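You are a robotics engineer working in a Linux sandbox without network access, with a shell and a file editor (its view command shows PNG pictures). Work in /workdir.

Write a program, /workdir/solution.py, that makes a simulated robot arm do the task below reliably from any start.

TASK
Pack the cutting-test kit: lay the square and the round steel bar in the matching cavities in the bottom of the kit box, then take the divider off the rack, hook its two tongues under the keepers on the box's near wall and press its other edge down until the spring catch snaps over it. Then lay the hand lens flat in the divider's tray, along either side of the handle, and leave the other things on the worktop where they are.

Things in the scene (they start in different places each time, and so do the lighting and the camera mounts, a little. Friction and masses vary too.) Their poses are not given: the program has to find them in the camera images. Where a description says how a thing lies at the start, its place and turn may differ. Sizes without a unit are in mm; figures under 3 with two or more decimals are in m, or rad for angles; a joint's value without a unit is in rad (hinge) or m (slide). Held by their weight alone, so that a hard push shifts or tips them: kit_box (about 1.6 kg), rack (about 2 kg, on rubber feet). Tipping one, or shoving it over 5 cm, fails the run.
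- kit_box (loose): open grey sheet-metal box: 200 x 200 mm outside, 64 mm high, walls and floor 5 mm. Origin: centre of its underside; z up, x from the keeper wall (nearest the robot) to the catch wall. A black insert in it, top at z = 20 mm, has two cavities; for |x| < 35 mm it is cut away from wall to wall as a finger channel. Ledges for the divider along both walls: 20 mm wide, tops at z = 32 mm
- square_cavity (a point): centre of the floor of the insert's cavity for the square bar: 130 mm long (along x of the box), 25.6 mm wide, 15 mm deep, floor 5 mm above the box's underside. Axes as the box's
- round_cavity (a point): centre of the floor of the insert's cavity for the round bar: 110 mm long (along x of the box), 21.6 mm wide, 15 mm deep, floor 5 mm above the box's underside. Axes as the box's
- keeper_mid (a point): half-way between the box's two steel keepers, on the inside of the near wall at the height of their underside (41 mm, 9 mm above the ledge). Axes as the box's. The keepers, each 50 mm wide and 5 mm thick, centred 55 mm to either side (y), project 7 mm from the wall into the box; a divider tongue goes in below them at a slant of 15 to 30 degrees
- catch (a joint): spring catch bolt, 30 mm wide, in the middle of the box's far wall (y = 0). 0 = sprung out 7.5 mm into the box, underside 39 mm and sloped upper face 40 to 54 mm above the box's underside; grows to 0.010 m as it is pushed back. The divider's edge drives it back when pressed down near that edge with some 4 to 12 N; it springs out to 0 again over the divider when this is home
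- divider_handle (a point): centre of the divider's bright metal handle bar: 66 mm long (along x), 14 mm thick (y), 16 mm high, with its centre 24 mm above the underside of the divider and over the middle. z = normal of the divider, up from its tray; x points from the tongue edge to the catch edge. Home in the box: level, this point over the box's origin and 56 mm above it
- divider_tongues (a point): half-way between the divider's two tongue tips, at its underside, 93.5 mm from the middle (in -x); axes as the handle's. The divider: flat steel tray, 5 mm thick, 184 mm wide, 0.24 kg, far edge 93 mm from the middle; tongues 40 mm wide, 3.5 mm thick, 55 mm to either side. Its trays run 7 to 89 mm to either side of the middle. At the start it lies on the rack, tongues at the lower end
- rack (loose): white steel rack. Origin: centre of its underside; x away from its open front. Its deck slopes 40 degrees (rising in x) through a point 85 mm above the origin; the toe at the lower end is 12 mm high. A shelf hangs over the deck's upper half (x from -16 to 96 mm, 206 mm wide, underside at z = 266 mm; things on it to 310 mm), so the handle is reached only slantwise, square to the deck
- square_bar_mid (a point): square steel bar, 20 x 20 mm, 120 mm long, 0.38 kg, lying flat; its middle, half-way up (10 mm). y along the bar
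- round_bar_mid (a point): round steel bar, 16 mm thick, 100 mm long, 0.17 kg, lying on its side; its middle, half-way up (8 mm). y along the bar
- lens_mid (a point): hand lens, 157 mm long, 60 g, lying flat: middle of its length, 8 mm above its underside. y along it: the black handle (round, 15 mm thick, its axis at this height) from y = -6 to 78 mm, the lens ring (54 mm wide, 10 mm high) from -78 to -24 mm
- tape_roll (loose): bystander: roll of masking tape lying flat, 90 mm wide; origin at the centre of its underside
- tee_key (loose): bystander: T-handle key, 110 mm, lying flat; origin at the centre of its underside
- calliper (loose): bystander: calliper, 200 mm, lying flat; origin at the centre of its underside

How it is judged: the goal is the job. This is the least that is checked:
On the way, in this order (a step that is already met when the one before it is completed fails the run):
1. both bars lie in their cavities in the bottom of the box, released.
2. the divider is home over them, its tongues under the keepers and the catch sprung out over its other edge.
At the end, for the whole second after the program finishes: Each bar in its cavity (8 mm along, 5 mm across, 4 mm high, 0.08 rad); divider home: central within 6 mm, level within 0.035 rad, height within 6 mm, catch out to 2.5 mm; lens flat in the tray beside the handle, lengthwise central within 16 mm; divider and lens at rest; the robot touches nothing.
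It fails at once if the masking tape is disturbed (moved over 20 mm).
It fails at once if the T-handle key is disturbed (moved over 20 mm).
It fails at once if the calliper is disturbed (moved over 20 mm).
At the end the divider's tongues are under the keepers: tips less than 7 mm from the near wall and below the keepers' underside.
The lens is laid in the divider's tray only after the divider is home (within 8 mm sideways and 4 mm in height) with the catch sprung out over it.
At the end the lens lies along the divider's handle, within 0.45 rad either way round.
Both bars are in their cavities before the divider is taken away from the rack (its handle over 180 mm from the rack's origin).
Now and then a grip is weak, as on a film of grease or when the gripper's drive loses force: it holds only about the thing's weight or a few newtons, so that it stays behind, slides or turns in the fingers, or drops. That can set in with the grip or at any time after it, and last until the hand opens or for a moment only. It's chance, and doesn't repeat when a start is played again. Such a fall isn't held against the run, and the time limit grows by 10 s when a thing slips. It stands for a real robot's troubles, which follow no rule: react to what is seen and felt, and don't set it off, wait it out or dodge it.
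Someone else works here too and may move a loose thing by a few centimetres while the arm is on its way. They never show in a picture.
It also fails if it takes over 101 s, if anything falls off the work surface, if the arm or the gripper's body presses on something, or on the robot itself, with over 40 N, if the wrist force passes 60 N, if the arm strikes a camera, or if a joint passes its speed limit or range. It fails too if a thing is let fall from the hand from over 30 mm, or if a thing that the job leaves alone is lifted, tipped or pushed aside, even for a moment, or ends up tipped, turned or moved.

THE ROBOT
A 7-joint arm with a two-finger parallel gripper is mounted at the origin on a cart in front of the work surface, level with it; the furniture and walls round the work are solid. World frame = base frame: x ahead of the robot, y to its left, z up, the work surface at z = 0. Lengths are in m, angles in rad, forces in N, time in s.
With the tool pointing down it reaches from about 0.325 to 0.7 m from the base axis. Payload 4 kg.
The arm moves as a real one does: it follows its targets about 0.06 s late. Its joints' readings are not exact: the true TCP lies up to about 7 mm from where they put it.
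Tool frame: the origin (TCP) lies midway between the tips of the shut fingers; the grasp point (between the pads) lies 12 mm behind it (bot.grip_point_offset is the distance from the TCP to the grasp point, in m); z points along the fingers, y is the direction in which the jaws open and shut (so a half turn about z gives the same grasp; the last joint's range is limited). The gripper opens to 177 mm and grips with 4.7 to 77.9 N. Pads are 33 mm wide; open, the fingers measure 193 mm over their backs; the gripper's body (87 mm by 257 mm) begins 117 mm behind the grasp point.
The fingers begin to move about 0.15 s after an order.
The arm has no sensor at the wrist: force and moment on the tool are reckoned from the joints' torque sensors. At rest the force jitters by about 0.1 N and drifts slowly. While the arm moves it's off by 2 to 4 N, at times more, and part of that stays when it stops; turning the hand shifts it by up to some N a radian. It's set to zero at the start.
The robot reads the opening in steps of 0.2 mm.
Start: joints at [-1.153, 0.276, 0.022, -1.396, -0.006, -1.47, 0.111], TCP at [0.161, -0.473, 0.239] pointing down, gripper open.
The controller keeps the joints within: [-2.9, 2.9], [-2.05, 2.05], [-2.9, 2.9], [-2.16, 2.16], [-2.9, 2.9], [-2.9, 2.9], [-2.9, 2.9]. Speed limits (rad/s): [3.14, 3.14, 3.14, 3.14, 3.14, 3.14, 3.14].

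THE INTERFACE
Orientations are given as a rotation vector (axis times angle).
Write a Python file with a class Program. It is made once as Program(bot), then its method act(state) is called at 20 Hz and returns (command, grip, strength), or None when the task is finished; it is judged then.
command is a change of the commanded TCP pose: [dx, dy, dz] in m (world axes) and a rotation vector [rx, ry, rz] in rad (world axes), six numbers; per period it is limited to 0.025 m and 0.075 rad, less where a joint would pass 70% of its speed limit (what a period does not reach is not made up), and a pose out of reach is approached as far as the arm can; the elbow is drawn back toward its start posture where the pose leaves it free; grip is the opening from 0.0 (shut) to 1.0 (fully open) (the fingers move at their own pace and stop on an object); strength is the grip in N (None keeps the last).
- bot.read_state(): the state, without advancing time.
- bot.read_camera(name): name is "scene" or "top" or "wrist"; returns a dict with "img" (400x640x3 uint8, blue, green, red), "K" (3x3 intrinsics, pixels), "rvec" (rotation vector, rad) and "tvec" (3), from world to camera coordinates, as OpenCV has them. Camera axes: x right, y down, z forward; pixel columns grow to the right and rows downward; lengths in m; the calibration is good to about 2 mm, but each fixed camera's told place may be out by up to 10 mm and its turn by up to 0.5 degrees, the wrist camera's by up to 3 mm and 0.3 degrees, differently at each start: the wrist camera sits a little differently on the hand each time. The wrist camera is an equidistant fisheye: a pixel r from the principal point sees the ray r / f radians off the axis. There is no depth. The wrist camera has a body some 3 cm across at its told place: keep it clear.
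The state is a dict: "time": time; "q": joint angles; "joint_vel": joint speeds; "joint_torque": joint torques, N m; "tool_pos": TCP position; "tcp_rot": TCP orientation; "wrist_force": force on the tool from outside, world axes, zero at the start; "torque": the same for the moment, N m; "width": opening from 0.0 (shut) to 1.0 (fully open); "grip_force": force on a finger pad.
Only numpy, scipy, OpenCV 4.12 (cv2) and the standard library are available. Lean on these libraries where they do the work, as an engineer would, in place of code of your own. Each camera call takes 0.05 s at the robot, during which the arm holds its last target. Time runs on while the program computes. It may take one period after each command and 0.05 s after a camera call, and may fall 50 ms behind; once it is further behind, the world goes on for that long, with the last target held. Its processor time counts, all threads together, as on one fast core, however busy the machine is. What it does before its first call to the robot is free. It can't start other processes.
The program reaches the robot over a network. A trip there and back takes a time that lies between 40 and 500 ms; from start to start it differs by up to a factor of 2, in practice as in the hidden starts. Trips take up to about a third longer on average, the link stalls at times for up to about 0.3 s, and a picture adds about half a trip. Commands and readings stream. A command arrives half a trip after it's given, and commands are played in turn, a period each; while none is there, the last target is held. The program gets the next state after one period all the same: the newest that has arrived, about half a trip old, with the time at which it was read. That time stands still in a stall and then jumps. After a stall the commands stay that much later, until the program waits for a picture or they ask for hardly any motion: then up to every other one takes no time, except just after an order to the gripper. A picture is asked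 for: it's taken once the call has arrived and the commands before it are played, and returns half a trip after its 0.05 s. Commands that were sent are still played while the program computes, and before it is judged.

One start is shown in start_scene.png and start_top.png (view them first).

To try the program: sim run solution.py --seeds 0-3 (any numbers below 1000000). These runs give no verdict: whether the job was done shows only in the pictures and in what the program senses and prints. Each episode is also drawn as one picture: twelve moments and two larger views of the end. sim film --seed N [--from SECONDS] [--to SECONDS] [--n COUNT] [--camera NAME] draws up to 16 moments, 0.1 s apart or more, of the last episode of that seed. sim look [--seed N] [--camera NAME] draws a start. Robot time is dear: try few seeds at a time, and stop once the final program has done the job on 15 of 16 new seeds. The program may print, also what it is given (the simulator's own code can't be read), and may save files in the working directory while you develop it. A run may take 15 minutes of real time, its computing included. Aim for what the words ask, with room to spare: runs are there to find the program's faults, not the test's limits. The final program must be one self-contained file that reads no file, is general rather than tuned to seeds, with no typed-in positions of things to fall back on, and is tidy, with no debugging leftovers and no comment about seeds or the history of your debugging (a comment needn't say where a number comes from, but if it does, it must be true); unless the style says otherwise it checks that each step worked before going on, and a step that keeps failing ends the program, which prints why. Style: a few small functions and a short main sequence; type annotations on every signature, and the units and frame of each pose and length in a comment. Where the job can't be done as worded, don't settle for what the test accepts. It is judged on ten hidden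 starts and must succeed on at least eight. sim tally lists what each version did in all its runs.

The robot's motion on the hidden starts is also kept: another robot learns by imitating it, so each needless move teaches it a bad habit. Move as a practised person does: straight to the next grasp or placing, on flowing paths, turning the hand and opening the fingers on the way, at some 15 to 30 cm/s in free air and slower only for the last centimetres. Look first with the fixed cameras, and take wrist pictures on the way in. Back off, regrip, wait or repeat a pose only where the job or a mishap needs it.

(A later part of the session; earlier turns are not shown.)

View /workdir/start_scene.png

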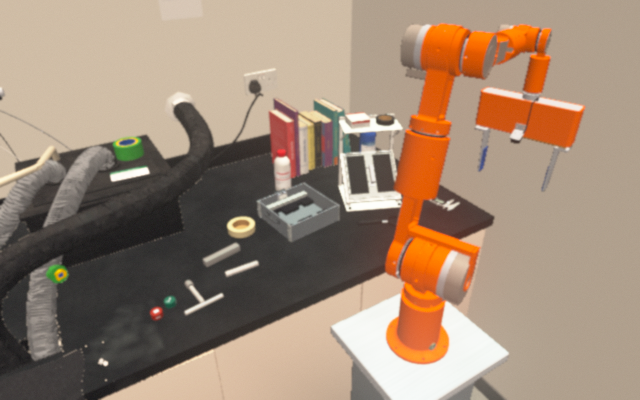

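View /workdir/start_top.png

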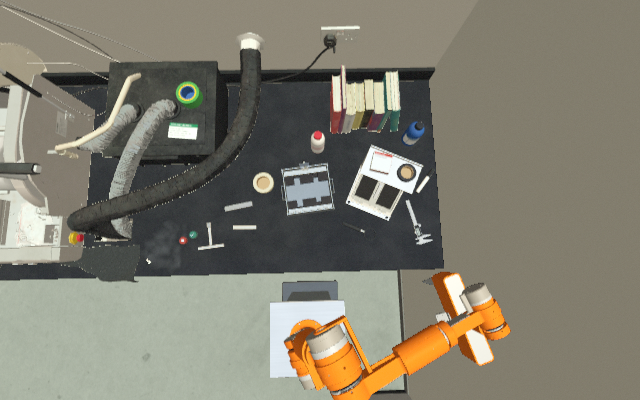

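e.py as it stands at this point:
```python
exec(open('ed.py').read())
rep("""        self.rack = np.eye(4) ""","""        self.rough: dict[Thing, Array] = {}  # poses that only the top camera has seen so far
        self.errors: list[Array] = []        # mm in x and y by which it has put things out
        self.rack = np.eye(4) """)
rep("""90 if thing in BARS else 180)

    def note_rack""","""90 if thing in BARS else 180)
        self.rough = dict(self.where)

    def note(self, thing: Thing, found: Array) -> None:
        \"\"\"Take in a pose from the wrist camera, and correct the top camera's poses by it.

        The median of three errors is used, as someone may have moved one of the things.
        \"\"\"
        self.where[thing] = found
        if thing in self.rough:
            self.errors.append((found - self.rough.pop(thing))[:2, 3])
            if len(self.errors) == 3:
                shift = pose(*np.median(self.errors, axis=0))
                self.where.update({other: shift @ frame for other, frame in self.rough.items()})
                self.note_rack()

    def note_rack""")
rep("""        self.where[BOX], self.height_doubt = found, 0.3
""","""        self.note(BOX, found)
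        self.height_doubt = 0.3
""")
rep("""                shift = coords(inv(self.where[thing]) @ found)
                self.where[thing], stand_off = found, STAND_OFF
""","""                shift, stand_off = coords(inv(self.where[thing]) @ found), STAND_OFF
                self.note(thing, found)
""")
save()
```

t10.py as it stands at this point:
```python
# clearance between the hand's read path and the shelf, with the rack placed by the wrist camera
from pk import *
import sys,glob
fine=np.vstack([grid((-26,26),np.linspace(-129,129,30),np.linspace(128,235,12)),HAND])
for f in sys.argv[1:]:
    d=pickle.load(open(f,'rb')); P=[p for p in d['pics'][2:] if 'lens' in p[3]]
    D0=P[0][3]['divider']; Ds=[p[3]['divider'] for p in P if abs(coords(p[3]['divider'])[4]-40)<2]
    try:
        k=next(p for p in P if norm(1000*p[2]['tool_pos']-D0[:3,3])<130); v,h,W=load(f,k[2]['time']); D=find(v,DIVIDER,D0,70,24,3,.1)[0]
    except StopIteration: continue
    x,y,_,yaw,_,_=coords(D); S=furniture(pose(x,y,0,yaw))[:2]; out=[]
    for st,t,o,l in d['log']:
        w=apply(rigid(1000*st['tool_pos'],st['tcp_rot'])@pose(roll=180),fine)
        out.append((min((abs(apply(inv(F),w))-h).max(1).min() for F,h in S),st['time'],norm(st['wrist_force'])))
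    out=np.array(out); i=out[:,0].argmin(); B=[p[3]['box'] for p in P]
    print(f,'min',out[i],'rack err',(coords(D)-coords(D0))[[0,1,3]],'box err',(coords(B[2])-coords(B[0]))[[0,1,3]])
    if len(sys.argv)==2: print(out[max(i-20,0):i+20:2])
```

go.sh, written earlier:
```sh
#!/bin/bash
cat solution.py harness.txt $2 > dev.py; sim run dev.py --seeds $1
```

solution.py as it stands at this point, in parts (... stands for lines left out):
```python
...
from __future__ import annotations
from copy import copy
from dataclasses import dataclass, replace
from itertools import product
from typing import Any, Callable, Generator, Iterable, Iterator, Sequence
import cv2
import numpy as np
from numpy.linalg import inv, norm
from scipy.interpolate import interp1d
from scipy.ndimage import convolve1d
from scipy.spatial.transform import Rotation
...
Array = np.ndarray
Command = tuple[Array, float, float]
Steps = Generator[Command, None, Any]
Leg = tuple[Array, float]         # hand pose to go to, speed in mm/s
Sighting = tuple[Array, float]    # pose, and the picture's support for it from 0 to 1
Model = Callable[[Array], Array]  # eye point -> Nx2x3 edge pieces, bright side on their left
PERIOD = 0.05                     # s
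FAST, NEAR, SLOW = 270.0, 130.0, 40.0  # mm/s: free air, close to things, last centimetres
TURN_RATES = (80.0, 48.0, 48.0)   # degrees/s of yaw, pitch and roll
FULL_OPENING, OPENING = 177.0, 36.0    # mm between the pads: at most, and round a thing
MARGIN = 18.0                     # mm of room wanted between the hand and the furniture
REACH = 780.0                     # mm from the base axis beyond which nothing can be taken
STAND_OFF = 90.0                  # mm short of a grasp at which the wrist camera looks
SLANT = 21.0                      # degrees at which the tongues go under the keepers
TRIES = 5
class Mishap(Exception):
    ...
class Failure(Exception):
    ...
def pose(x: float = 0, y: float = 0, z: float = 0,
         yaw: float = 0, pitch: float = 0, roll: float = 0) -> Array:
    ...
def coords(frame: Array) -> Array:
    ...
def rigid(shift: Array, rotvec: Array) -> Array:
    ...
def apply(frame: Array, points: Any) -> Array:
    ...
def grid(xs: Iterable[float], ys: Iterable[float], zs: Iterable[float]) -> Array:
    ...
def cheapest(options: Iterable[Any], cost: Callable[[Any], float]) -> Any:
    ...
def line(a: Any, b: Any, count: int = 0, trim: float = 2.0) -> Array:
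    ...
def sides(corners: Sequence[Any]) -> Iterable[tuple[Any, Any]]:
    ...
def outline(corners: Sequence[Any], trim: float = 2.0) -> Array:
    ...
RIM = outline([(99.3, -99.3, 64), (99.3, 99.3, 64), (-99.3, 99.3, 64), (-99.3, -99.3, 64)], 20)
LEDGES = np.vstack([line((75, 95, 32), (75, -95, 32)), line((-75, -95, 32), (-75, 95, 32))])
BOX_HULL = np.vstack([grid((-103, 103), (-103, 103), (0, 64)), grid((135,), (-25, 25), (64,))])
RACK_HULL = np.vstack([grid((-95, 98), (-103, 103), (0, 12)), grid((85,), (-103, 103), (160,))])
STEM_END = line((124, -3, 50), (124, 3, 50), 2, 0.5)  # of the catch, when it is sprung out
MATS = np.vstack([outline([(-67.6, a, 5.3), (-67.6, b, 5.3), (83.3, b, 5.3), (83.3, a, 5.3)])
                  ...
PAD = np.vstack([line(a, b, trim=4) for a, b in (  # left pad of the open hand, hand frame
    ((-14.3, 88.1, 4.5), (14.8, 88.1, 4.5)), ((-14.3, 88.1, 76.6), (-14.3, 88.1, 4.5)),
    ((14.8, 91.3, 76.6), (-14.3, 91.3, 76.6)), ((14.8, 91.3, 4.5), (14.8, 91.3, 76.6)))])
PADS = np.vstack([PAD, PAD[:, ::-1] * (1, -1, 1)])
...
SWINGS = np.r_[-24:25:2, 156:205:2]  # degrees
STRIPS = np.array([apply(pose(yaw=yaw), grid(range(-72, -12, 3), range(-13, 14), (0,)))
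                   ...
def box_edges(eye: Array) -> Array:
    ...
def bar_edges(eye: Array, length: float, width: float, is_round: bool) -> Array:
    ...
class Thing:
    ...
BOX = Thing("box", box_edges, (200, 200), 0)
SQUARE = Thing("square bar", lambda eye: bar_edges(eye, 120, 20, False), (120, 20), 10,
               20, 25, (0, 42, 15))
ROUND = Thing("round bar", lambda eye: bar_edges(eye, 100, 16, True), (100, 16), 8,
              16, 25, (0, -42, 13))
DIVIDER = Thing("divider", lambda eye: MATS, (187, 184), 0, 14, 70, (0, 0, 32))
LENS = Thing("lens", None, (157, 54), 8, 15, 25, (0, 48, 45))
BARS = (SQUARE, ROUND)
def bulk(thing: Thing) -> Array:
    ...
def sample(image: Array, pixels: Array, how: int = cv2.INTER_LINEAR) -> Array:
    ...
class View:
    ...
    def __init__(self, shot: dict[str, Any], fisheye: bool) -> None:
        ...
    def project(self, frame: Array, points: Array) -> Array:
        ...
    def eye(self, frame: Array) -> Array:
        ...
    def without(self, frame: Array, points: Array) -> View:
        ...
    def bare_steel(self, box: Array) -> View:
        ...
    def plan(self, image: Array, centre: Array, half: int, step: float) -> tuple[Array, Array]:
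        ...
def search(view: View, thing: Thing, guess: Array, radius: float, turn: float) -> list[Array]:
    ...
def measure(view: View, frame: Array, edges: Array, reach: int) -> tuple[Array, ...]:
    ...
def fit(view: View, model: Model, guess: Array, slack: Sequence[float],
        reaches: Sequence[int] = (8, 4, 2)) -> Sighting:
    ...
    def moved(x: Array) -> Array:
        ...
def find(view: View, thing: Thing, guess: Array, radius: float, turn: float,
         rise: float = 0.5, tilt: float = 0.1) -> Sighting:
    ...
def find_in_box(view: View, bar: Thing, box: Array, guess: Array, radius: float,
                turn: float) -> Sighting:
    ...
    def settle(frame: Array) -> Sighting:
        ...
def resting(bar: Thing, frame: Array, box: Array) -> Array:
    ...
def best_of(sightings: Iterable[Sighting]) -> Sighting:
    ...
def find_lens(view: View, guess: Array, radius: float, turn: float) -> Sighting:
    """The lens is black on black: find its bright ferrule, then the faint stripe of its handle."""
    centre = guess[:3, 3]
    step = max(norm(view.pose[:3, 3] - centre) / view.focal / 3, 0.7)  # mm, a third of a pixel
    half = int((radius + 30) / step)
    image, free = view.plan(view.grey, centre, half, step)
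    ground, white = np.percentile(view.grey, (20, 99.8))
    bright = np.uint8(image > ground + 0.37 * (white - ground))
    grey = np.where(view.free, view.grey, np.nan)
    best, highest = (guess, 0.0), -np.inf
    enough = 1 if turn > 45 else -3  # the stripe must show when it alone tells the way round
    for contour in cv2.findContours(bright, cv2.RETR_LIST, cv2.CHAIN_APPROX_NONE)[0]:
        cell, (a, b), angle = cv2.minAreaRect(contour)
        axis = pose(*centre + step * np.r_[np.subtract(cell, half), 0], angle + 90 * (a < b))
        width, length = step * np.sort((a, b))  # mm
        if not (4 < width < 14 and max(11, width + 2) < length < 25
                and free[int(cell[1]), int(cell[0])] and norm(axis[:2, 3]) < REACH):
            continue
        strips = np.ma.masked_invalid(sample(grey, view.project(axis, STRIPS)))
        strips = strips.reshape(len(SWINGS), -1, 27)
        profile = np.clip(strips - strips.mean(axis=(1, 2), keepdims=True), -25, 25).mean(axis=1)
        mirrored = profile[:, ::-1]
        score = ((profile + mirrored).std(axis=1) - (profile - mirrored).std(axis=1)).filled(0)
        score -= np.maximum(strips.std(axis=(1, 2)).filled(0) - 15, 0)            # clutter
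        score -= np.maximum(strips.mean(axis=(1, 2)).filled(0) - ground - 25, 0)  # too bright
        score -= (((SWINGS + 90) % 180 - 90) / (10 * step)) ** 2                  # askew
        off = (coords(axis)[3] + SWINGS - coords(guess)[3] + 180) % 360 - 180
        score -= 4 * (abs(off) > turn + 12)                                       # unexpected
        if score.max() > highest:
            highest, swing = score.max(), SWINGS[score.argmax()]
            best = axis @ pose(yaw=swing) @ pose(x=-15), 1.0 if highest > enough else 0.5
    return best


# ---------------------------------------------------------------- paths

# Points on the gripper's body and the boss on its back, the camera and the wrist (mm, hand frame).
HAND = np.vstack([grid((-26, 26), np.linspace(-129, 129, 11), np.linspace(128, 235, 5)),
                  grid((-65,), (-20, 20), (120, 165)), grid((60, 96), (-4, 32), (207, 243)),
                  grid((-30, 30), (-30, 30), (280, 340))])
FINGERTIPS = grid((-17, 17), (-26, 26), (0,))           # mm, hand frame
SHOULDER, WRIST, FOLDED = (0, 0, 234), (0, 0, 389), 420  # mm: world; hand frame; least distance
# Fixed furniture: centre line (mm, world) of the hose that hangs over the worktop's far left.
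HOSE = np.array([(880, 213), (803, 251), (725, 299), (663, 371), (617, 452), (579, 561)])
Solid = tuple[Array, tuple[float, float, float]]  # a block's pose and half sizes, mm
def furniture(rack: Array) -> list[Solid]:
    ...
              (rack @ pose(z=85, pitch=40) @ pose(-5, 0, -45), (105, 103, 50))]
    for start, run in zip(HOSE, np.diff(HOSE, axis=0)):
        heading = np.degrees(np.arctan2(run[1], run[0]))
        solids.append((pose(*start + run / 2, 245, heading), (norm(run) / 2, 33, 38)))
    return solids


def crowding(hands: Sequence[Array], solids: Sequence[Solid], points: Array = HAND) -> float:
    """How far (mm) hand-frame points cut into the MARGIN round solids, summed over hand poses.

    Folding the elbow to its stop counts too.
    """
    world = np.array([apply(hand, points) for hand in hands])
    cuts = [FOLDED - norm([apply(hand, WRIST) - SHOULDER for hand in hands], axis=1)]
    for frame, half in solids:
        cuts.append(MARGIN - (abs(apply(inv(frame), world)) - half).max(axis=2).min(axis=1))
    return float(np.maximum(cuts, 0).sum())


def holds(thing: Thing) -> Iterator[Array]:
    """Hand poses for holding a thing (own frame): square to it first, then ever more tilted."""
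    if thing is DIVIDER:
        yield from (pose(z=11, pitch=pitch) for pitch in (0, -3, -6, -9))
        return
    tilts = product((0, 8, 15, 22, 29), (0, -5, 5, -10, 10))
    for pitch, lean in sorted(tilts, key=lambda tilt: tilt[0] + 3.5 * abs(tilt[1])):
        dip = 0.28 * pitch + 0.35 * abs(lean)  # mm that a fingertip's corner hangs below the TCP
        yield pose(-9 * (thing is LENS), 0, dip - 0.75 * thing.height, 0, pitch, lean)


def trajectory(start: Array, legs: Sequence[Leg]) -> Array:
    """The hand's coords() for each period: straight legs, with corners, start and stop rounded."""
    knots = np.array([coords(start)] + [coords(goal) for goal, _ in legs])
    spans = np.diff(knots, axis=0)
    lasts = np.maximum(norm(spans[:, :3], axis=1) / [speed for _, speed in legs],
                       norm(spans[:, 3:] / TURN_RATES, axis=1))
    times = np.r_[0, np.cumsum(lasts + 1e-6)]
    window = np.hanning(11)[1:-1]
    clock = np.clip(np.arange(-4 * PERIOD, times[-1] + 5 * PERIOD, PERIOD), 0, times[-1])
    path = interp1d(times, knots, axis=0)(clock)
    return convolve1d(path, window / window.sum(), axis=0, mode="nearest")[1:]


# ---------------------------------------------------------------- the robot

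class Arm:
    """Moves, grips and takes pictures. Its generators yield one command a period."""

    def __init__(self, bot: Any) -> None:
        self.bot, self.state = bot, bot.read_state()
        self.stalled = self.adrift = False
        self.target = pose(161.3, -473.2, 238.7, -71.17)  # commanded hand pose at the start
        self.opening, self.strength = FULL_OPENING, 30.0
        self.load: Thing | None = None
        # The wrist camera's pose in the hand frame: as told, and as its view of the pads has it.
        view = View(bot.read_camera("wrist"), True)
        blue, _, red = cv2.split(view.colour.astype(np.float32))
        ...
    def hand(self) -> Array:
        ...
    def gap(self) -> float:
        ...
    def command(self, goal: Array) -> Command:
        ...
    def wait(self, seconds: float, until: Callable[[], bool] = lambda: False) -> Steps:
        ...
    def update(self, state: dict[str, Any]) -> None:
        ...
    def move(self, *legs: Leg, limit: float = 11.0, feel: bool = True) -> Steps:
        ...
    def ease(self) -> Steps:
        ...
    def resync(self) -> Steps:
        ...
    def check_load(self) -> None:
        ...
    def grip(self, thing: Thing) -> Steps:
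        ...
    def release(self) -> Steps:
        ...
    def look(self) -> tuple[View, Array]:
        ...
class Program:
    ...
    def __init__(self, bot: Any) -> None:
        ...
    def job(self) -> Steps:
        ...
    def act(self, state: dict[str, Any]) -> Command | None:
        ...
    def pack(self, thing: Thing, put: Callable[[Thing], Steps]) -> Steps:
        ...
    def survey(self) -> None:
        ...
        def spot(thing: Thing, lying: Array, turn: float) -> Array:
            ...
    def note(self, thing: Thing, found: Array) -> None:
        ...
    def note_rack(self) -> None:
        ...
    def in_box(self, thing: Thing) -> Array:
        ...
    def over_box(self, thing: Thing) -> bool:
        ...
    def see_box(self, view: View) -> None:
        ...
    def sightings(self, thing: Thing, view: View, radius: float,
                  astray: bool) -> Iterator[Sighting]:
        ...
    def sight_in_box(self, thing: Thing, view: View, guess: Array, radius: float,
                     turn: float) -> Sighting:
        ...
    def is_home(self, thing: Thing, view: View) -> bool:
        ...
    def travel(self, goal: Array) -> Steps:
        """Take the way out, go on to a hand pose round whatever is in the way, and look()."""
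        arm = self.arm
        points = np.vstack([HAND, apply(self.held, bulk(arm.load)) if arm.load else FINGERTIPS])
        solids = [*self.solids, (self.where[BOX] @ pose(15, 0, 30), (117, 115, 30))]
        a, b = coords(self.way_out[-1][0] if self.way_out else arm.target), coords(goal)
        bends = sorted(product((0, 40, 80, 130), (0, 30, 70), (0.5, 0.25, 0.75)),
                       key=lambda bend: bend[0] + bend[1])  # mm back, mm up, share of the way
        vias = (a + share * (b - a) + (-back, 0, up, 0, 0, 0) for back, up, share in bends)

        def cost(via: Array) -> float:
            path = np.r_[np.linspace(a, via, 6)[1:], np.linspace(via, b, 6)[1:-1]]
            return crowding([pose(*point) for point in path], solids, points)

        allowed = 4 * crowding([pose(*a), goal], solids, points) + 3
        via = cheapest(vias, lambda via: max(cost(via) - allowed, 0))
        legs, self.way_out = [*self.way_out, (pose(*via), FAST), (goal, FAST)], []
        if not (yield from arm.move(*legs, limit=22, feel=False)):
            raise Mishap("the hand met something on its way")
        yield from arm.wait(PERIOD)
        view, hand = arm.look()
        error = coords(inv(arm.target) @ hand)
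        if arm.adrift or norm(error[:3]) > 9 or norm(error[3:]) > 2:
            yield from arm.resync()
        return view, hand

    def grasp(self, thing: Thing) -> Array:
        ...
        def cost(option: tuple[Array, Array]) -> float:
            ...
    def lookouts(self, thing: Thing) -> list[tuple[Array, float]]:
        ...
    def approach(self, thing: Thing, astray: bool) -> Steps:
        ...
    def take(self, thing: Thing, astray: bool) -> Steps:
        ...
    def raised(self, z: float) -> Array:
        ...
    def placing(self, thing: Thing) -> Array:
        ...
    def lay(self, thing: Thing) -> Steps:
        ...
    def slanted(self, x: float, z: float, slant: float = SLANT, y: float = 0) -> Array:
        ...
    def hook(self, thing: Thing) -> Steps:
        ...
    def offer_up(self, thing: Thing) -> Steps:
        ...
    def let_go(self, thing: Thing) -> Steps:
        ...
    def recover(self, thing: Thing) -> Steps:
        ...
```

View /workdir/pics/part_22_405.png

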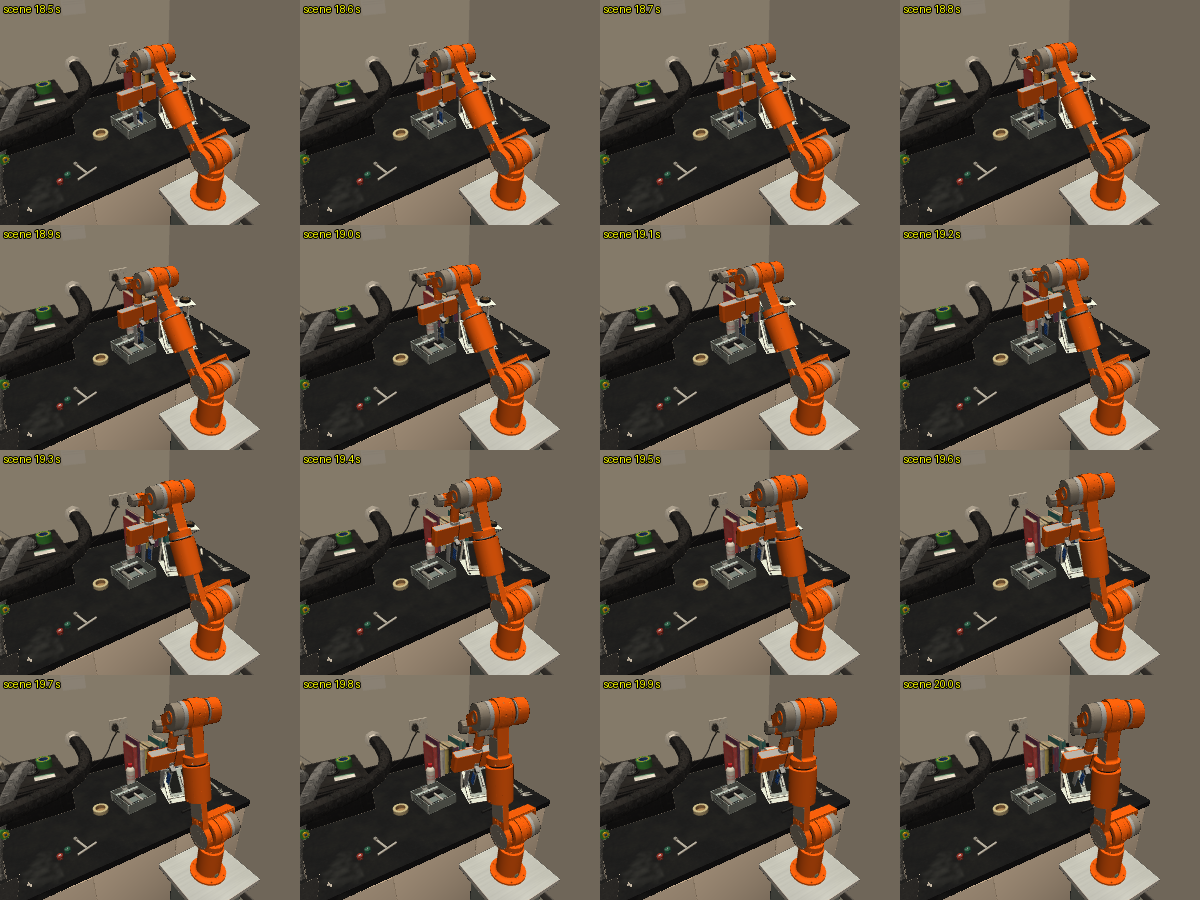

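```bash
cd /workdir && cp solution.py prev.py && cat > e.py <<'EOF'
exec(open('ed.py').read())
between('def crowding(','def holds(','''def cuts(hands: Sequence[Array], solids: Sequence[Solid], points: Array = HAND) -> Array:
    """How far (mm) hand-frame points cut into the MARGIN round each solid, at each hand pose.

    A last row tells how far the arm is folded past the elbow's stop.
    """
    world = np.array([apply(hand, points) for hand in hands])
    rows = [MARGIN - (abs(apply(inv(frame), world)) - half).max(axis=2).min(axis=1)
            for frame, half in solids]
    rows.append(FOLDED - norm([apply(hand, WRIST) - SHOULDER for hand in hands], axis=1))
    return np.maximum(rows, 0)


def crowding(hands: Sequence[Array], solids: Sequence[Solid]) -> float:
    """All cuts() at these hand poses together, mm."""
    return float(cuts(hands, solids).sum())


''')
rep('''mode="nearest")[1:]
''','''mode="nearest")[1:]


def route(start: Array, goal: Array, solids: Sequence[Solid], points: Array) -> list[Leg]:
    """The shortest way between two hand poses that is nowhere tighter than at its ends."""
    a, b = coords(start), coords(goal)
    bends = product((0.5, 0.25, 0.75, 0, 1), (0, 40, 80, 130, 180), (0, 30, 70))
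    vias = [a + share * (b - a) + (-back, 0, up, 0, 0, 0) for share, back, up in bends]
    vias.sort(key=lambda via: round(norm((via - a)[:3]) + norm((b - via)[:3])))
    allowed = cuts([start, goal], solids, points).max(axis=1) + 3

    def excess(legs: list[Leg]) -> float:
        hands = [pose(*point) for point in trajectory(start, legs)[4:-3]]
        return float(np.maximum(cuts(hands, solids, points).max(axis=1) - allowed, 0).sum())

    return cheapest(([(pose(*via), FAST), (goal, FAST)] for via in vias), excess)
''')
between("        a, b = coords(self.way_out[-1][0]","        if not (yield from arm.move(*legs, limit=22","""        start = self.way_out[-1][0] if self.way_out else arm.target
        legs, self.way_out = self.way_out + route(start, goal, solids, points), []
""")
save()
EOF
python3 e.py; cat > t11.py <<'EOF'
# dry run of all nominal travels on random layouts: true clearance of the smoothed path
import sys,time,importlib,numpy as np,types
np.set_printoptions(precision=1,suppress=True,linewidth=190)
M=importlib.import_module(sys.argv[1]); globals().update(vars(M))
fine=np.vstack([grid((-26,0,26),np.linspace(-129,129,30),np.linspace(128,235,10)),HAND])
rng=np.random.default_rng(1); R=[]
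class Done(Exception): pass
for n in range(int(sys.argv[2])):
    while 1:
        box=pose(rng.uniform(550,660),rng.uniform(-25,90),0,rng.uniform(-9,9)); r=(rng.uniform(555,675),rng.uniform(-325,-218),rng.uniform(-31,1))
        if n==0: box=pose(653.5,23.5,0,7); r=(578,-256,-15.2)
        rack=pose(r[0],r[1],0,r[2]); pts=apply(inv(box)@rack,grid(np.linspace(-95,98,9),(103,),(0,)))
        if pts[:,1].max()<-135 or n==0: break
    p=Program.__new__(Program); p.arm=types.SimpleNamespace(load=None,target=pose(161.3,-473.2,238.7,-71.17)); p.way_out=[]
    p.where={BOX:box,DIVIDER:rack@pose(z=85,pitch=40),SQUARE:pose(rng.uniform(400,590),rng.uniform(190,330),10,rng.uniform(70,115)),ROUND:pose(rng.uniform(400,590),rng.uniform(190,330),8,rng.uniform(70,115)),LENS:pose(rng.uniform(380,min(490,r[0]-150)),rng.uniform(-270,-125),8,rng.uniform(-112,-62))}
    p.note_rack(); row=[]
    def move(*legs,**k):
        H=[pose(*x) for x in trajectory(p.arm.target,legs)]; w=np.array([apply(h,fine) for h in H])
        c=[(abs(apply(inv(F),w))-h).max(2).min() for F,h in p.solids]
        row.append((min(c[:3]),min(c[3:]),len(H)*.05,time.process_time()-T[0],0)); p.arm.target=legs[-1][0]; raise Done
    p.arm.move=move; T=[0]
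    def travel(g):
        T[0]=time.process_time(); mv=p.arm.move
        def m(*l,**k):
            t=time.process_time()-T[0]
            try: mv(*l)
            except Done: row[-1]=(*row[-1][:3],t); raise
        p.arm.move=m
        try: next(p.travel(g))
        except Done: pass
        p.arm.move=mv
    for th in (SQUARE,ROUND,DIVIDER,LENS):
        g=p.grasp(th); travel(g@pose(z=90)); p.arm.target=g; p.held=inv(g)@p.where[th]; p.arm.load=th
        if th is DIVIDER:
            p.way_out=[(g@pose(z=15),NEAR),(g@pose(z=55),FAST)]
            travel(cheapest((p.slanted(-82-back,92,y=y) for y in(-60,60) for back in(0,25,50)),lambda at:crowding([at],p.solids))); p.arm.target=p.slanted(-95,32,0)
        else:
            p.way_out=[(p.raised(95),FAST)]; h=p.placing(th); travel(pose(z=95-h[2,3])@h); p.arm.target=h
        p.arm.load=None; p.way_out=[(p.raised(95),FAST)]
    R.append(row)
    if np.min(np.array(row)[:,0])<8: print(n,coords(box)[[0,1,3]],np.array(r),np.array(row)[:,0])
R=np.array(R); print('rack min',R[...,0].min(0),'\nhose min',R[...,1].min(0),'\ntime mean',R[...,2].mean(0).round(2),'max',R[...,2].max(0),'\ncpu mean ms',1000*R[...,3].mean(0),'max',1000*R[...,3].max(0))
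EOF
python3 t11.py prev 120 & python3 t11.py solution 120 > o2.txt; wait; echo; cat o2.txt
```

```text
0 [653.5  23.5   7. ] [ 578.  -256.   -15.2] [ 74.9  83.9  81.6  18.4 -21.1  14.9   1.8  25.3]
2 [606.8 -11.7   2.2] [ 648.2 -259.4   -1.6] [177.9  54.9  54.9  13.5  16.2  26.4   0.4  28.2]
10 [618.8  54.8   0.4] [ 592.1 -282.7   -0.9] [140.5 147.3 147.3  63.3  19.9  12.8   7.1  14.4]
13 [581.6  65.   -4.5] [ 564.  -222.   -13.7] [55.  84.1 83.9 23.2 16.6 27.3  2.6 13.3]
19 [633.1 -17.5  -6. ] [ 588.3 -266.1  -13.2] [116.3  59.7  59.7  15.2  54.1  36.4  -5.2  20.2]
23 [639.4  81.3   3. ] [ 574.3 -277.7  -16.9] [104.4 168.7 168.7  89.7   9.4   7.1   9.4  25.6]
30 [648.1  23.2  -4.2] [ 557.4 -294.1   -6. ] [124.7 134.3 134.3  50.3   4.1   5.6  15.2  20.5]
32 [590.7  12.6   3.9] [ 593.4 -250.8  -13.8] [87.7 58.2 67.1 13.3 13.7 28.5  7.3 35.3]
39 [614.9  32.8  -8.3] [ 567.3 -268.9   -3.6] [ 77.2 112.3 112.3  28.5   7.8  39.6   9.4  19.8]
41 [643.5  56.8  -5.4] [ 630.8 -237.3   -1.1] [154.7 102.7 102.7  18.9  -3.5  34.4  15.7  15.7]
43 [654.1  67.5  -3.9] [ 582.4 -242.4   -8.4] [ 43.4 122.4 122.2  41.6   5.8   3.3  17.1  15.9]
46 [638.1  13.3  -2.9] [ 568.3 -277.3  -27.5] [153.7  97.1  97.1  20.7   3.5  27.3  16.8  49.4]
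49 [637.   19.5   6.4] [ 591.9 -287.8  -24.9] [114.5  85.2  85.4  35.2   4.8  28.4  30.7  59.1]
51 [654.7  30.9  -8. ] [ 655.7 -245.6    0.1] [175.6  83.8  83.8  23.5   7.6  26.3  14.   29.7]
55 [563.9  87.2   5.8] [ 654.3 -225.1   -0.3] [142.  119.6 119.6  41.5  34.5  50.7   7.4  12. ]
60 [602.6  80.9  -4.4] [ 582.3 -219.5   -2.1] [ 58.5 110.  110.   26.    6.1  20.4  20.7   9.6]
62 [627.5  37.7  -0.7] [ 611.  -252.   -23.5] [131.1  77.7  77.7  17.2   4.2  23.4  19.9  40.2]
72 [603.4  26.6  -6.3] [ 563.  -252.1   -1.4] [39.4 87.7 87.7 18.2  7.5 27.7 12.8 15.6]
75 [652.5  65.8  -5.4] [ 556.9 -256.8  -20.7] [131.6 141.7 141.7  60.7  -0.6  13.6  20.5  35.9]
85 [615.9  41.3   5.8] [ 564.7 -285.3  -18.1] [112.1 133.3 133.3  56.5  -1.4  15.9  21.1  40.2]
87 [610.4  49.5   4. ] [ 563.1 -260.9  -16.6] [144.8 117.4 117.4  38.7   1.7  27.3  19.9  14.2]
93 [622.5 -18.9   1.5] [ 629.9 -262.2    0.7] [95.5 53.1 53.1  8.4  9.9 31.1 -4.2 15.4]
95 [616.2   0.9  -8.9] [ 600.  -295.7   -9.2] [139.6 105.2 105.2  21.3   5.2  34.7  38.2  45.6]
97 [625.   15.2   8.6] [ 595.4 -305.    -9.6] [176.1 126.9 126.9  47.1   4.4   1.2  23.8  35.8]
102 [585.5   0.5   8.2] [ 564.1 -318.8   -6. ] [ 80.5 126.  126.   36.7  14.6   0.8  43.4  44. ]
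110 [655.1  48.    0.1] [ 611.4 -227.1  -30.8] [64.2 63.6 92.7  9.  -4.1 23.1 18.  54.5]
113 [632.8  -2.7  -7.1] [ 559.7 -253.5   -9.9] [ 74.9  66.9  66.7  20.   16.5   9.2 -10.9  12.5]
116 [592.9  33.1   3.6] [ 602.3 -307.7   -4.4] [ 77.4 141.7 141.1  63.1   6.9  21.2  22.3  22.3]
rack min [ 39.4  51.   51.    8.4 -21.1   0.8 -10.9   9.6] 
hose min [19.8 14.8 19.6  8.7 86.  89.7 54.7 24.4] 
time mean [3.4 1.9 2.  2.  1.8 1.7 1.8 2.1] max [3.7 2.2 2.3 2.3 2.4 2.2 2.2 2.4] 
cpu mean ms [ 5.7  6.8  5.7  6.8 24.  21.1 10.8  7.7] max [ 18.3   8.9  14.   34.4 139.1 163.3 138.9  37.4]

0 [653.5  23.5   7. ] [ 578.  -256.   -15.2] [74.9 83.9 81.6 18.4  3.4 14.9 20.2 25.3]
110 [655.1  48.    0.1] [ 611.4 -227.1  -30.8] [64.2 63.6 92.7  9.   5.5 23.1 18.  54.5]
rack min [39.4 51.  51.   8.4  3.4 11.9 11.4 14.8] 
hose min [19.8 14.8 19.6  8.7 81.2 89.7 54.7 24.4] 
time mean [3.4 1.9 2.  2.  1.8 1.7 1.9 2.1] max [3.7 2.2 2.3 2.3 2.4 2.1 2.3 2.4] 
cpu mean ms [24.2 15.5 13.8 16.5 87.3 72.2 49.6 26.2] max [140.4  23.5  79.1 103.2 669.9 537.4 931.5 153.6]
```

```bash
cd /workdir && cat > e.py <<'EOF'
exec(open('ed.py').read())
between("    world = np.array([apply(hand, points) for hand in hands])","    return np.maximum(rows","""    frames, cloud = np.array(hands), np.c_[points, np.ones(len(points))].T
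    rows = [MARGIN - (abs((inv(frame) @ frames)[:, :3] @ cloud) - np.c_[[*half]]).max(1).min(1)
            for frame, half in solids]
    rows.append(FOLDED - norm(frames[:, :3] @ (*WRIST, 1) - SHOULDER, axis=1))
""")
rep("np.c_[[*half]]","np.vstack(half)")
rep("""                  grid((-65,), (-20, 20), (120, 165)),""","""                  grid((0,), (-129, 129), np.linspace(128, 235, 5)),
                  grid((-65,), (-20, 20), (120, 165)),""")
save()
EOF
python3 e.py; python3 t11.py solution 300; awk 'length>100{print FILENAME":"FNR": "length}' solution.py
```

```text
0 [653.5  23.5   7. ] [ 578.  -256.   -15.2] [74.9 83.9 81.6 18.4  3.4 14.9 20.2 25.3]
120 [636.6  -0.4  -7.1] [ 593.6 -243.6   -6.8] [75.8 56.4 56.4 11.7 16.2 34.3  6.7 20.9]
rack min [31.8 51.  51.   8.4  3.4 11.9  6.7 14.8] 
hose min [19.4 14.8  9.1 -1.1 81.2 74.2 52.1 24.4] 
time mean [3.4 1.9 1.9 2.  1.8 1.7 1.9 2.1] max [3.7 2.3 2.3 2.3 2.4 2.2 2.4 2.5] 
cpu mean ms [13.3 10.1  9.2 10.  41.7 36.3 28.9 16. ] max [ 62.4  13.   40.5  66.7 438.7 256.5 449.8 108.8]
```

```bash
cd /workdir && sed -e 's/^        row.append((min(c\[:3\])/        if n==0 and len(row)==4 or min(c[3:])<5: print(n,len(row),[coords(l[0]) for l in legs],(abs(apply(inv(p.solids[0][0]),w))-p.solids[0][1]).max(2).min(1)[:22],np.min([(abs(apply(inv(F),w))-h).max(2).min(1) for F,h in p.solids[3:]],0)[:22],cuts(H[:22],p.solids).max(0),sep="\\n")\n&/' t11.py > t12.py; python3 t12.py solution 300 | head -30
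```

```text
0
4
[array([658.6, -18.2,  95. ,   7. ,  -0. ,   0. ]), array([478.6, -18.2, 165. ,   7. ,  -0. ,   0. ]), array([ 522.6, -241. ,  168. ,  -15.2,   34. ,    0. ])]
[23.  21.9 18.9 18.4 18.4 18.4 18.3 18.2 17.6 16.6 14.9 12.6  9.8  6.7  3.4  9.9  6.6 11.3  9.9 11.5 23.6 35.3]
[131.  131.  131.  131.  131.  131.  131.1 131.6 133.2 136.2 141.  147.6 155.7 164.8 174.2 179.4 184.9 180.3 182.8 193.7 204.7 214.6]
[ 0.   0.   0.   0.   0.   0.   0.   0.   0.4  1.4  3.1  5.4  8.2 11.3 14.6  8.1 11.4  6.7  8.1  6.5  0.   0. ]
0 [653.5  23.5   7. ] [ 578.  -256.   -15.2] [74.9 83.9 81.6 18.4  3.4 14.9 20.2 25.3]
120 [636.6  -0.4  -7.1] [ 593.6 -243.6   -6.8] [75.8 56.4 56.4 11.7 16.2 34.3  6.7 20.9]
184
3
[array([583.6, 278.9,  95. , 107.3,  29. , -10. ]), array([576.8,  91.1, 125. ,  37.3,  28.2, -22.8]), array([574.6,  28.5,  95. ,  13.9,  27.9, -27. ])]
[266.1 265.9 265.2 264.  262.3 260.  257.3 254.7 253.  249.4 238.1 224.5 221.7 231.4 240.2 232.3 222.8 211.8 200.1 190.2 189.7 189.7]
[ -0.5  -1.1  -0.   -0.2   0.5   0.1   0.2   0.9   2.3   9.2  17.9  28.8  41.6  55.9  71.1  86.6 102.2 117.7 133.1 148.4 162.5 170.3]
[13.4 14.4 16.9 18.2 15.4 14.6 16.8 13.4 15.7  8.8  0.1  0.   0.   0.   0.   0.   0.   0.   0.   0.   0.   0. ]
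rack min [31.8 51.  51.   8.4  3.4 11.9  6.7 14.8] 
hose min [19.4 14.8  9.1 -1.1 81.2 74.2 52.1 24.4] 
time mean [3.4 1.9 1.9 2.  1.8 1.7 1.9 2.1] max [3.7 2.3 2.3 2.3 2.4 2.2 2.4 2.5] 
cpu mean ms [ 9.9  7.5  6.8  7.6 31.6 28.1 23.  12.3] max [ 60.4  12.3  23.   31.4 434.9 191.3 424.7 109.2]
```

```bash
cd /workdir && cat > e.py <<'EOF'
exec(open('ed.py').read())
between("    bends = product((0.5, 0.25, 0.75, 0, 1)","    vias.sort","""    swerves = ((0, 0), (0, 30), (0, 70), (30, 0), (-30, 0))  # mm to the left and up
    bends = product((0.5, 0.25, 0.75, 0, 1), (0, 40, 80, 130, 180), swerves)
    vias = [a + share * (b - a) + (-back, *swerve, 0, 0, 0) for share, back, swerve in bends]
""")
save()
EOF
python3 e.py; python3 t11.py solution 300; sed -n '/^def cuts/,/^def holds/p;/^def route/,/^# ---/p' solution.py; ./go.sh 405 2>&1 | tee o.txt | grep -E 'seed|divider|peaks|kit|At'; python3 t10.py $(grep -o 'd/r.*pk' o.txt) | head -1; sim tally | tail -2
```

```text
rack min [31.8 51.  51.   8.4  9.2 11.9 11.1 14.8] 
hose min [19.4 14.8  9.1 -1.1 85.7 74.2 52.1 24.4] 
time mean [3.4 1.9 1.9 2.  1.8 1.7 1.9 2.1] max [3.7 2.3 2.3 2.3 2.4 2.2 2.4 2.5] 
cpu mean ms [14.2 10.9  9.8 11.  55.2 52.4 35.8 20. ] max [135.4  15.5  16.  109.7 520.  383.8 441.  192.6]
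def cuts(hands: Sequence[Array], solids: Sequence[Solid], points: Array = HAND) -> Array:
    """How far (mm) hand-frame points cut into the MARGIN round each solid, at each hand pose.

    A last row tells how far the arm is folded past the elbow's stop.
    """
    frames, cloud = np.array(hands), np.c_[points, np.ones(len(points))].T
    rows = [MARGIN - (abs((inv(frame) @ frames)[:, :3] @ cloud) - np.vstack(half)).max(1).min(1)
            for frame, half in solids]
    rows.append(FOLDED - norm(frames[:, :3] @ (*WRIST, 1) - SHOULDER, axis=1))
    return np.maximum(rows, 0)


def crowding(hands: Sequence[Array], solids: Sequence[Solid]) -> float:
    """All cuts() at these hand poses together, mm."""
    return float(cuts(hands, solids).sum())


def holds(thing: Thing) -> Iterator[Array]:
def route(start: Array, goal: Array, solids: Sequence[Solid], points: Array) -> list[Leg]:
    """The shortest way between two hand poses that is nowhere tighter than at its ends."""
    a, b = coords(start), coords(goal)
    swerves = ((0, 0), (0, 30), (0, 70), (30, 0), (-30, 0))  # mm to the left and up
    bends = product((0.5, 0.25, 0.75, 0, 1), (0, 40, 80, 130, 180), swerves)
    vias = [a + share * (b - a) + (-back, *swerve, 0, 0, 0) for share, back, swerve in bends]
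    vias.sort(key=lambda via: round(norm((via - a)[:3]) + norm((b - via)[:3])))
    allowed = cuts([start, goal], solids, points).max(axis=1) + 3

    def excess(legs: list[Leg]) -> float:
        hands = [pose(*point) for point in trajectory(start, legs)[4:-3]]
        return float(np.maximum(cuts(hands, solids, points).max(axis=1) - allowed, 0).sum())

    return cheapest(([(pose(*via), FAST), (goal, FAST)] for via in vias), excess)


# ---------------------------------------------------------------- the robot
seed 405: ran (40.41 s, 0.41 s of it while the program computed)
  peaks (forces smoothed over 0.04 s; joint_speed as a share of its limit): {'wrist_N': 14.97, 'joint_speed': 0.35}
       21.0 divider    [ 577.  -260.7   85.2  -16.6   40.    -0. ] moved [ 2.3 -2.3  0.2  0.3  0.  -0. ] 0.97
       25.1 divider    [649.9  82.7 124.1   6.6  21.2  -0.1] moved [-0.8 -0.2 -0.4 -0.   0.1 -0.2] 0.97
       29.8 divider    [654.   24.6  29.7   7.3   0.2   0.1] moved [ 0.3  0.  -0.2 -0.   0.9  0.1] 0.97
    The kit is packed.
seed 405 drawn, picture: /workdir/pics/film_87_405.png
d/r249260_57.pk min [16.  24.4  5. ] rack err [ 6.3 19.3  0.3] box err [ 4.8 21.6  0.3]
version 23, dev.py: 1 runs, on seeds 405; peak wrist force 15 N, highest fall 0 mm, largest shift of a thing to be left alone 0 mm
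The program as it stands hasn't run.
```

```bash
cd /workdir && md5sum solution.py && sim run solution.py --seeds 500-503 2>&1 | grep -v drawn; sim tally | tail -1
```

```text
11be792ee3d38eec132be0e42d291f2d  solution.py
seed 500: ran (39.39 s, 0.27 s of it while the program computed)
  peaks (forces smoothed over 0.04 s; joint_speed as a share of its limit): {'wrist_N': 23.29, 'joint_speed': 0.55}; upsets: ['square_bar was moved 22 mm at 3.1 s']
  printed:
    The kit is packed.
seed 501: ran (37.4 s, 0.15 s of it while the program computed)
  peaks (forces smoothed over 0.04 s; joint_speed as a share of its limit): {'wrist_N': 19.62, 'joint_speed': 0.47}
  printed:
    The kit is packed.
seed 502: ran (41.65 s, 0.23 s of it while the program computed)
  peaks (forces smoothed over 0.04 s; joint_speed as a share of its limit): {'wrist_N': 19.97, 'joint_speed': 0.7}; upsets: ['square_bar was moved 20 mm at 3.1 s']
  printed:
    The kit is packed.
seed 503: ran (39.97 s, 0.37 s of it while the program computed)
  peaks (forces smoothed over 0.04 s; joint_speed as a share of its limit): {'wrist_N': 17.85, 'joint_speed': 0.5}
  printed:
    The kit is packed.
4 run
version 24, solution.py as it stands: 4 runs, on seeds 500-503; peak wrist force 23 N, highest fall 0 mm, largest shift of a thing to be left alone 0 mm
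```

```bash
cd /workdir && sim run solution.py --seeds 504-507 2>&1 | grep -v drawn; sim tally | tail -1
```

```text
seed 504: ran (38.93 s, 0.28 s of it while the program computed)
  peaks (forces smoothed over 0.04 s; joint_speed as a share of its limit): {'wrist_N': 21.03, 'joint_speed': 0.63}
  printed:
    The kit is packed.
seed 505: ran (38.87 s, 0.17 s of it while the program computed)
  peaks (forces smoothed over 0.04 s; joint_speed as a share of its limit): {'wrist_N': 22.6, 'joint_speed': 0.45}
  printed:
    The kit is packed.
seed 506: ran (40.58 s, 0.22 s of it while the program computed)
  peaks (forces smoothed over 0.04 s; joint_speed as a share of its limit): {'wrist_N': 25.54, 'joint_speed': 0.7}; upsets: ['square_bar was moved 34 mm at 3.2 s']
  printed:
    The kit is packed.
seed 507: ran (39.2 s, 0.16 s of it while the program computed)
  peaks (forces smoothed over 0.04 s; joint_speed as a share of its limit): {'wrist_N': 24.53, 'joint_speed': 0.32}
  printed:
    The kit is packed.
4 run
version 24, solution.py as it stands: 8 runs, on seeds 500-507; peak wrist force 26 N, highest fall 1 mm, largest shift of a thing to be left alone 0 mm
```

```bash
cd /workdir && sim run solution.py --seeds 508-511 2>&1 | grep -v drawn; sim tally | tail -1
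```

```text
seed 508: ran (39.88 s, 0.17 s of it while the program computed)
  peaks (forces smoothed over 0.04 s; joint_speed as a share of its limit): {'wrist_N': 21.94, 'joint_speed': 0.38}; upsets: ['square_bar was moved 34 mm at 3.6 s']
  printed:
    The kit is packed.
seed 509: ran (38.74 s, 0.18 s of it while the program computed)
  peaks (forces smoothed over 0.04 s; joint_speed as a share of its limit): {'wrist_N': 23.87, 'joint_speed': 0.49}
  printed:
    The kit is packed.
seed 510: ran (43.21 s, 0.23 s of it while the program computed)
  peaks (forces smoothed over 0.04 s; joint_speed as a share of its limit): {'wrist_N': 28.16, 'joint_speed': 0.35}
  printed:
    At 22.8 s the divider is not in the fingers.
    The kit is packed.
seed 511: ran (43.95 s, 0.09 s of it while the program computed)
  peaks (forces smoothed over 0.04 s; joint_speed as a share of its limit): {'wrist_N': 21.2, 'joint_speed': 0.33}
  printed:
    At 33.7 s the lens is not in the fingers.
    The kit is packed.
4 run
version 24, solution.py as it stands: 12 runs, on seeds 500-511; peak wrist force 28 N, highest fall 17 mm, largest shift of a thing to be left alone 0 mm
```

```bash
cd /workdir && sim run solution.py --seeds 512-515 2>&1 | grep -v drawn; sim tally | tail -1; md5sum solution.py; python3 - <<'EOF'
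import cv2,glob,numpy as np
I=[]
for f in sorted(glob.glob('pics/film_*_5[01]?.png'),key=lambda f:f[-7:]):
    t=cv2.resize(cv2.imread(f)[770:1000,230:490],(416,368),interpolation=cv2.INTER_CUBIC); cv2.putText(t,f[-7:-4],(5,25),0,.8,(255,255,255),2); I.append(t)
cv2.imwrite('v.png',np.vstack([np.hstack(I[i:i+4]) for i in range(0,16,4)]))
EOF
```

View /workdir/v.png

```text
seed 512: ran (39.41 s, 0.12 s of it while the program computed)
  peaks (forces smoothed over 0.04 s; joint_speed as a share of its limit): {'wrist_N': 31.77, 'joint_speed': 0.54}
  printed:
    The kit is packed.
seed 513: ran (38.47 s, 0.21 s of it while the program computed)
  peaks (forces smoothed over 0.04 s; joint_speed as a share of its limit): {'wrist_N': 19.52, 'joint_speed': 0.53}; upsets: ['square_bar was moved 31 mm at 3.3 s']
  printed:
    The kit is packed.
seed 514: ran (39.93 s, 0.15 s of it while the program computed)
  peaks (forces smoothed over 0.04 s; joint_speed as a share of its limit): {'wrist_N': 24.49, 'joint_speed': 0.47}
  printed:
    The kit is packed.
seed 515: ran (43.76 s, 0.16 s of it while the program computed)
  peaks (forces smoothed over 0.04 s; joint_speed as a share of its limit): {'wrist_N': 17.29, 'joint_speed': 0.31}
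  printed:
    At 33.6 s the lens is not in the fingers.
    The kit is packed.
4 run
version 24, solution.py as it stands: 16 runs, on seeds 500-515; peak wrist force 32 N, highest fall 17 mm, largest shift of a thing to be left alone 0 mm
11be792ee3d38eec132be0e42d291f2d  solution.py
```

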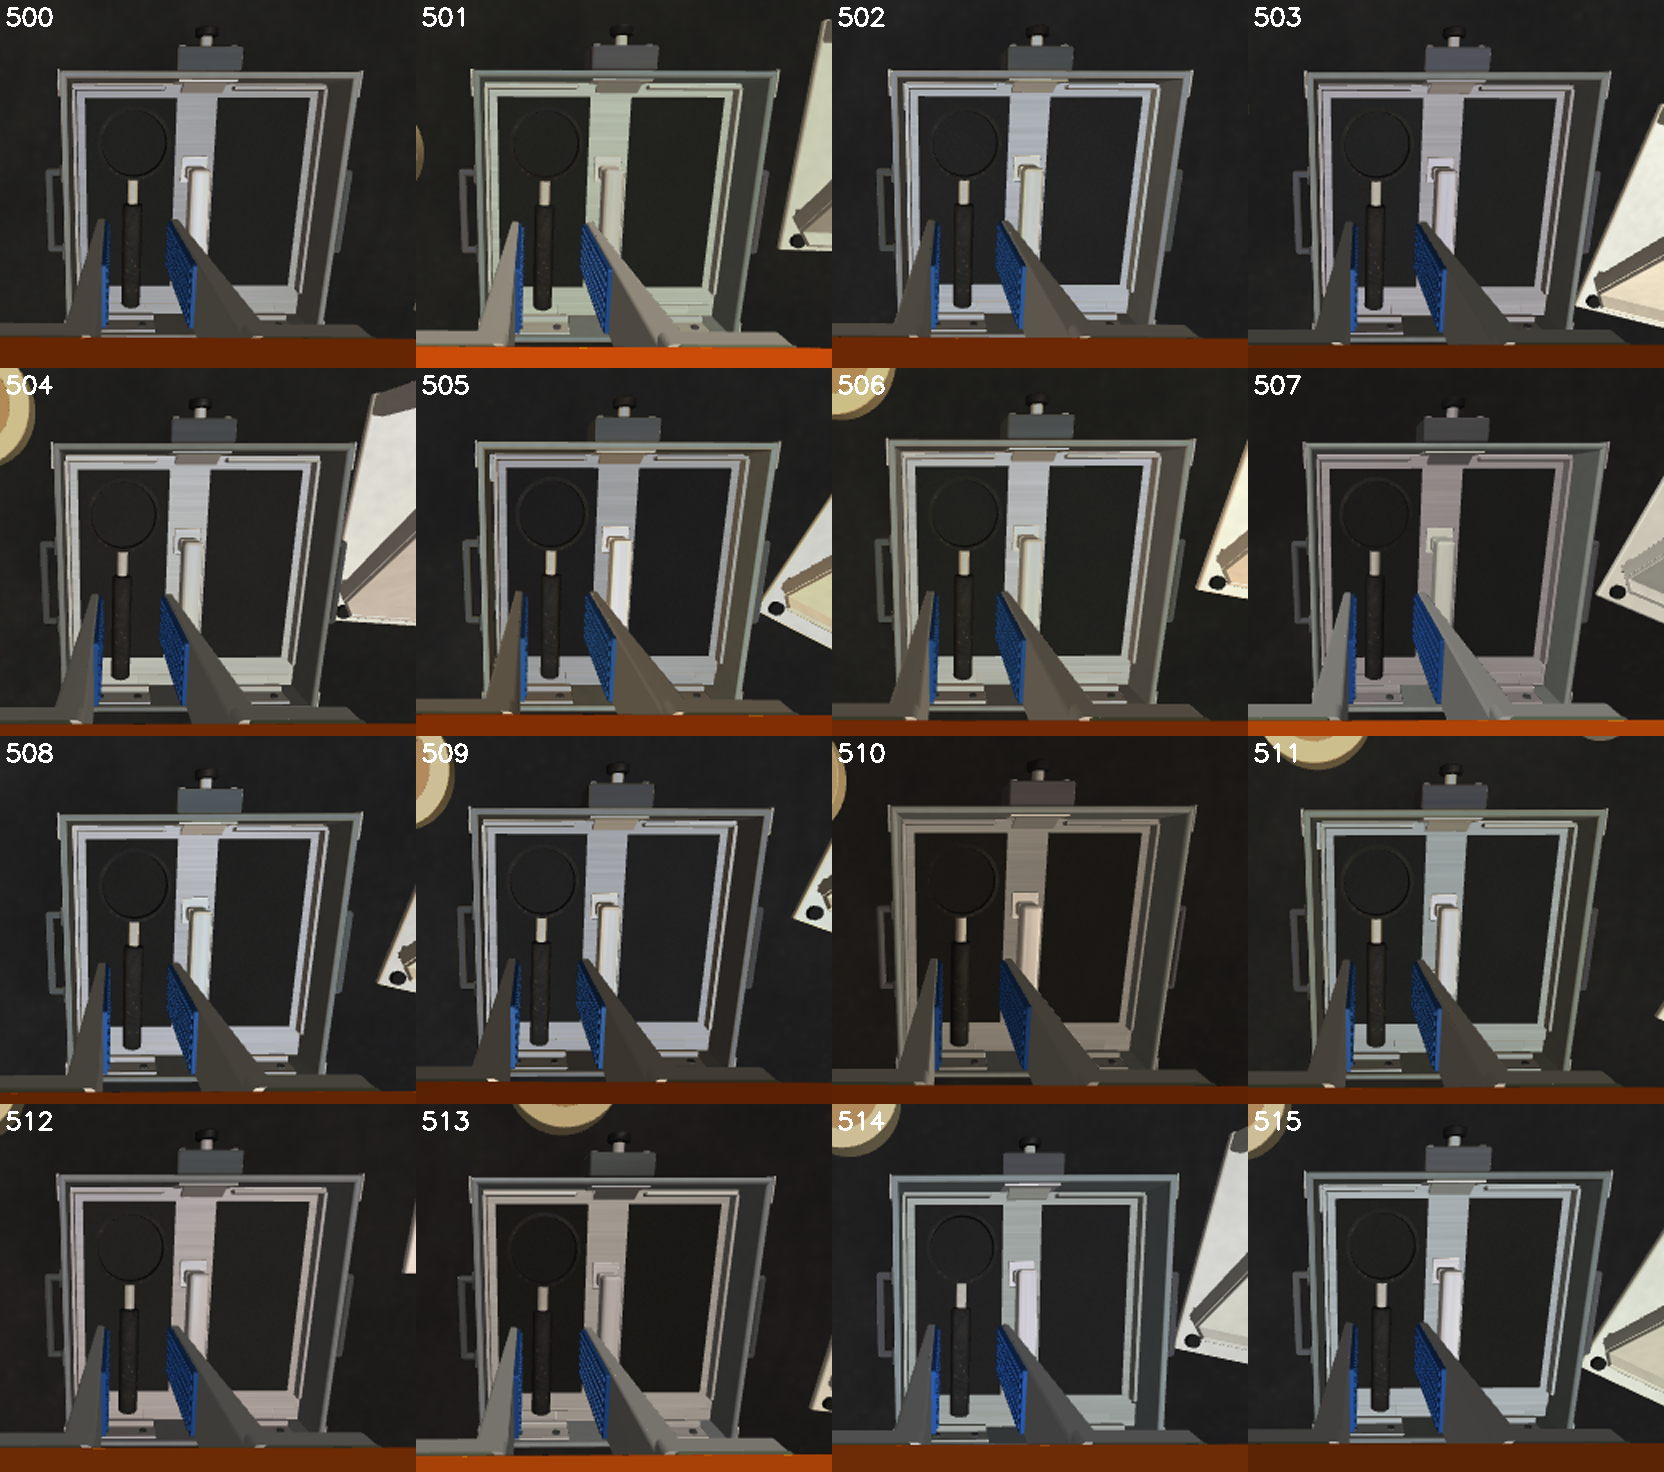

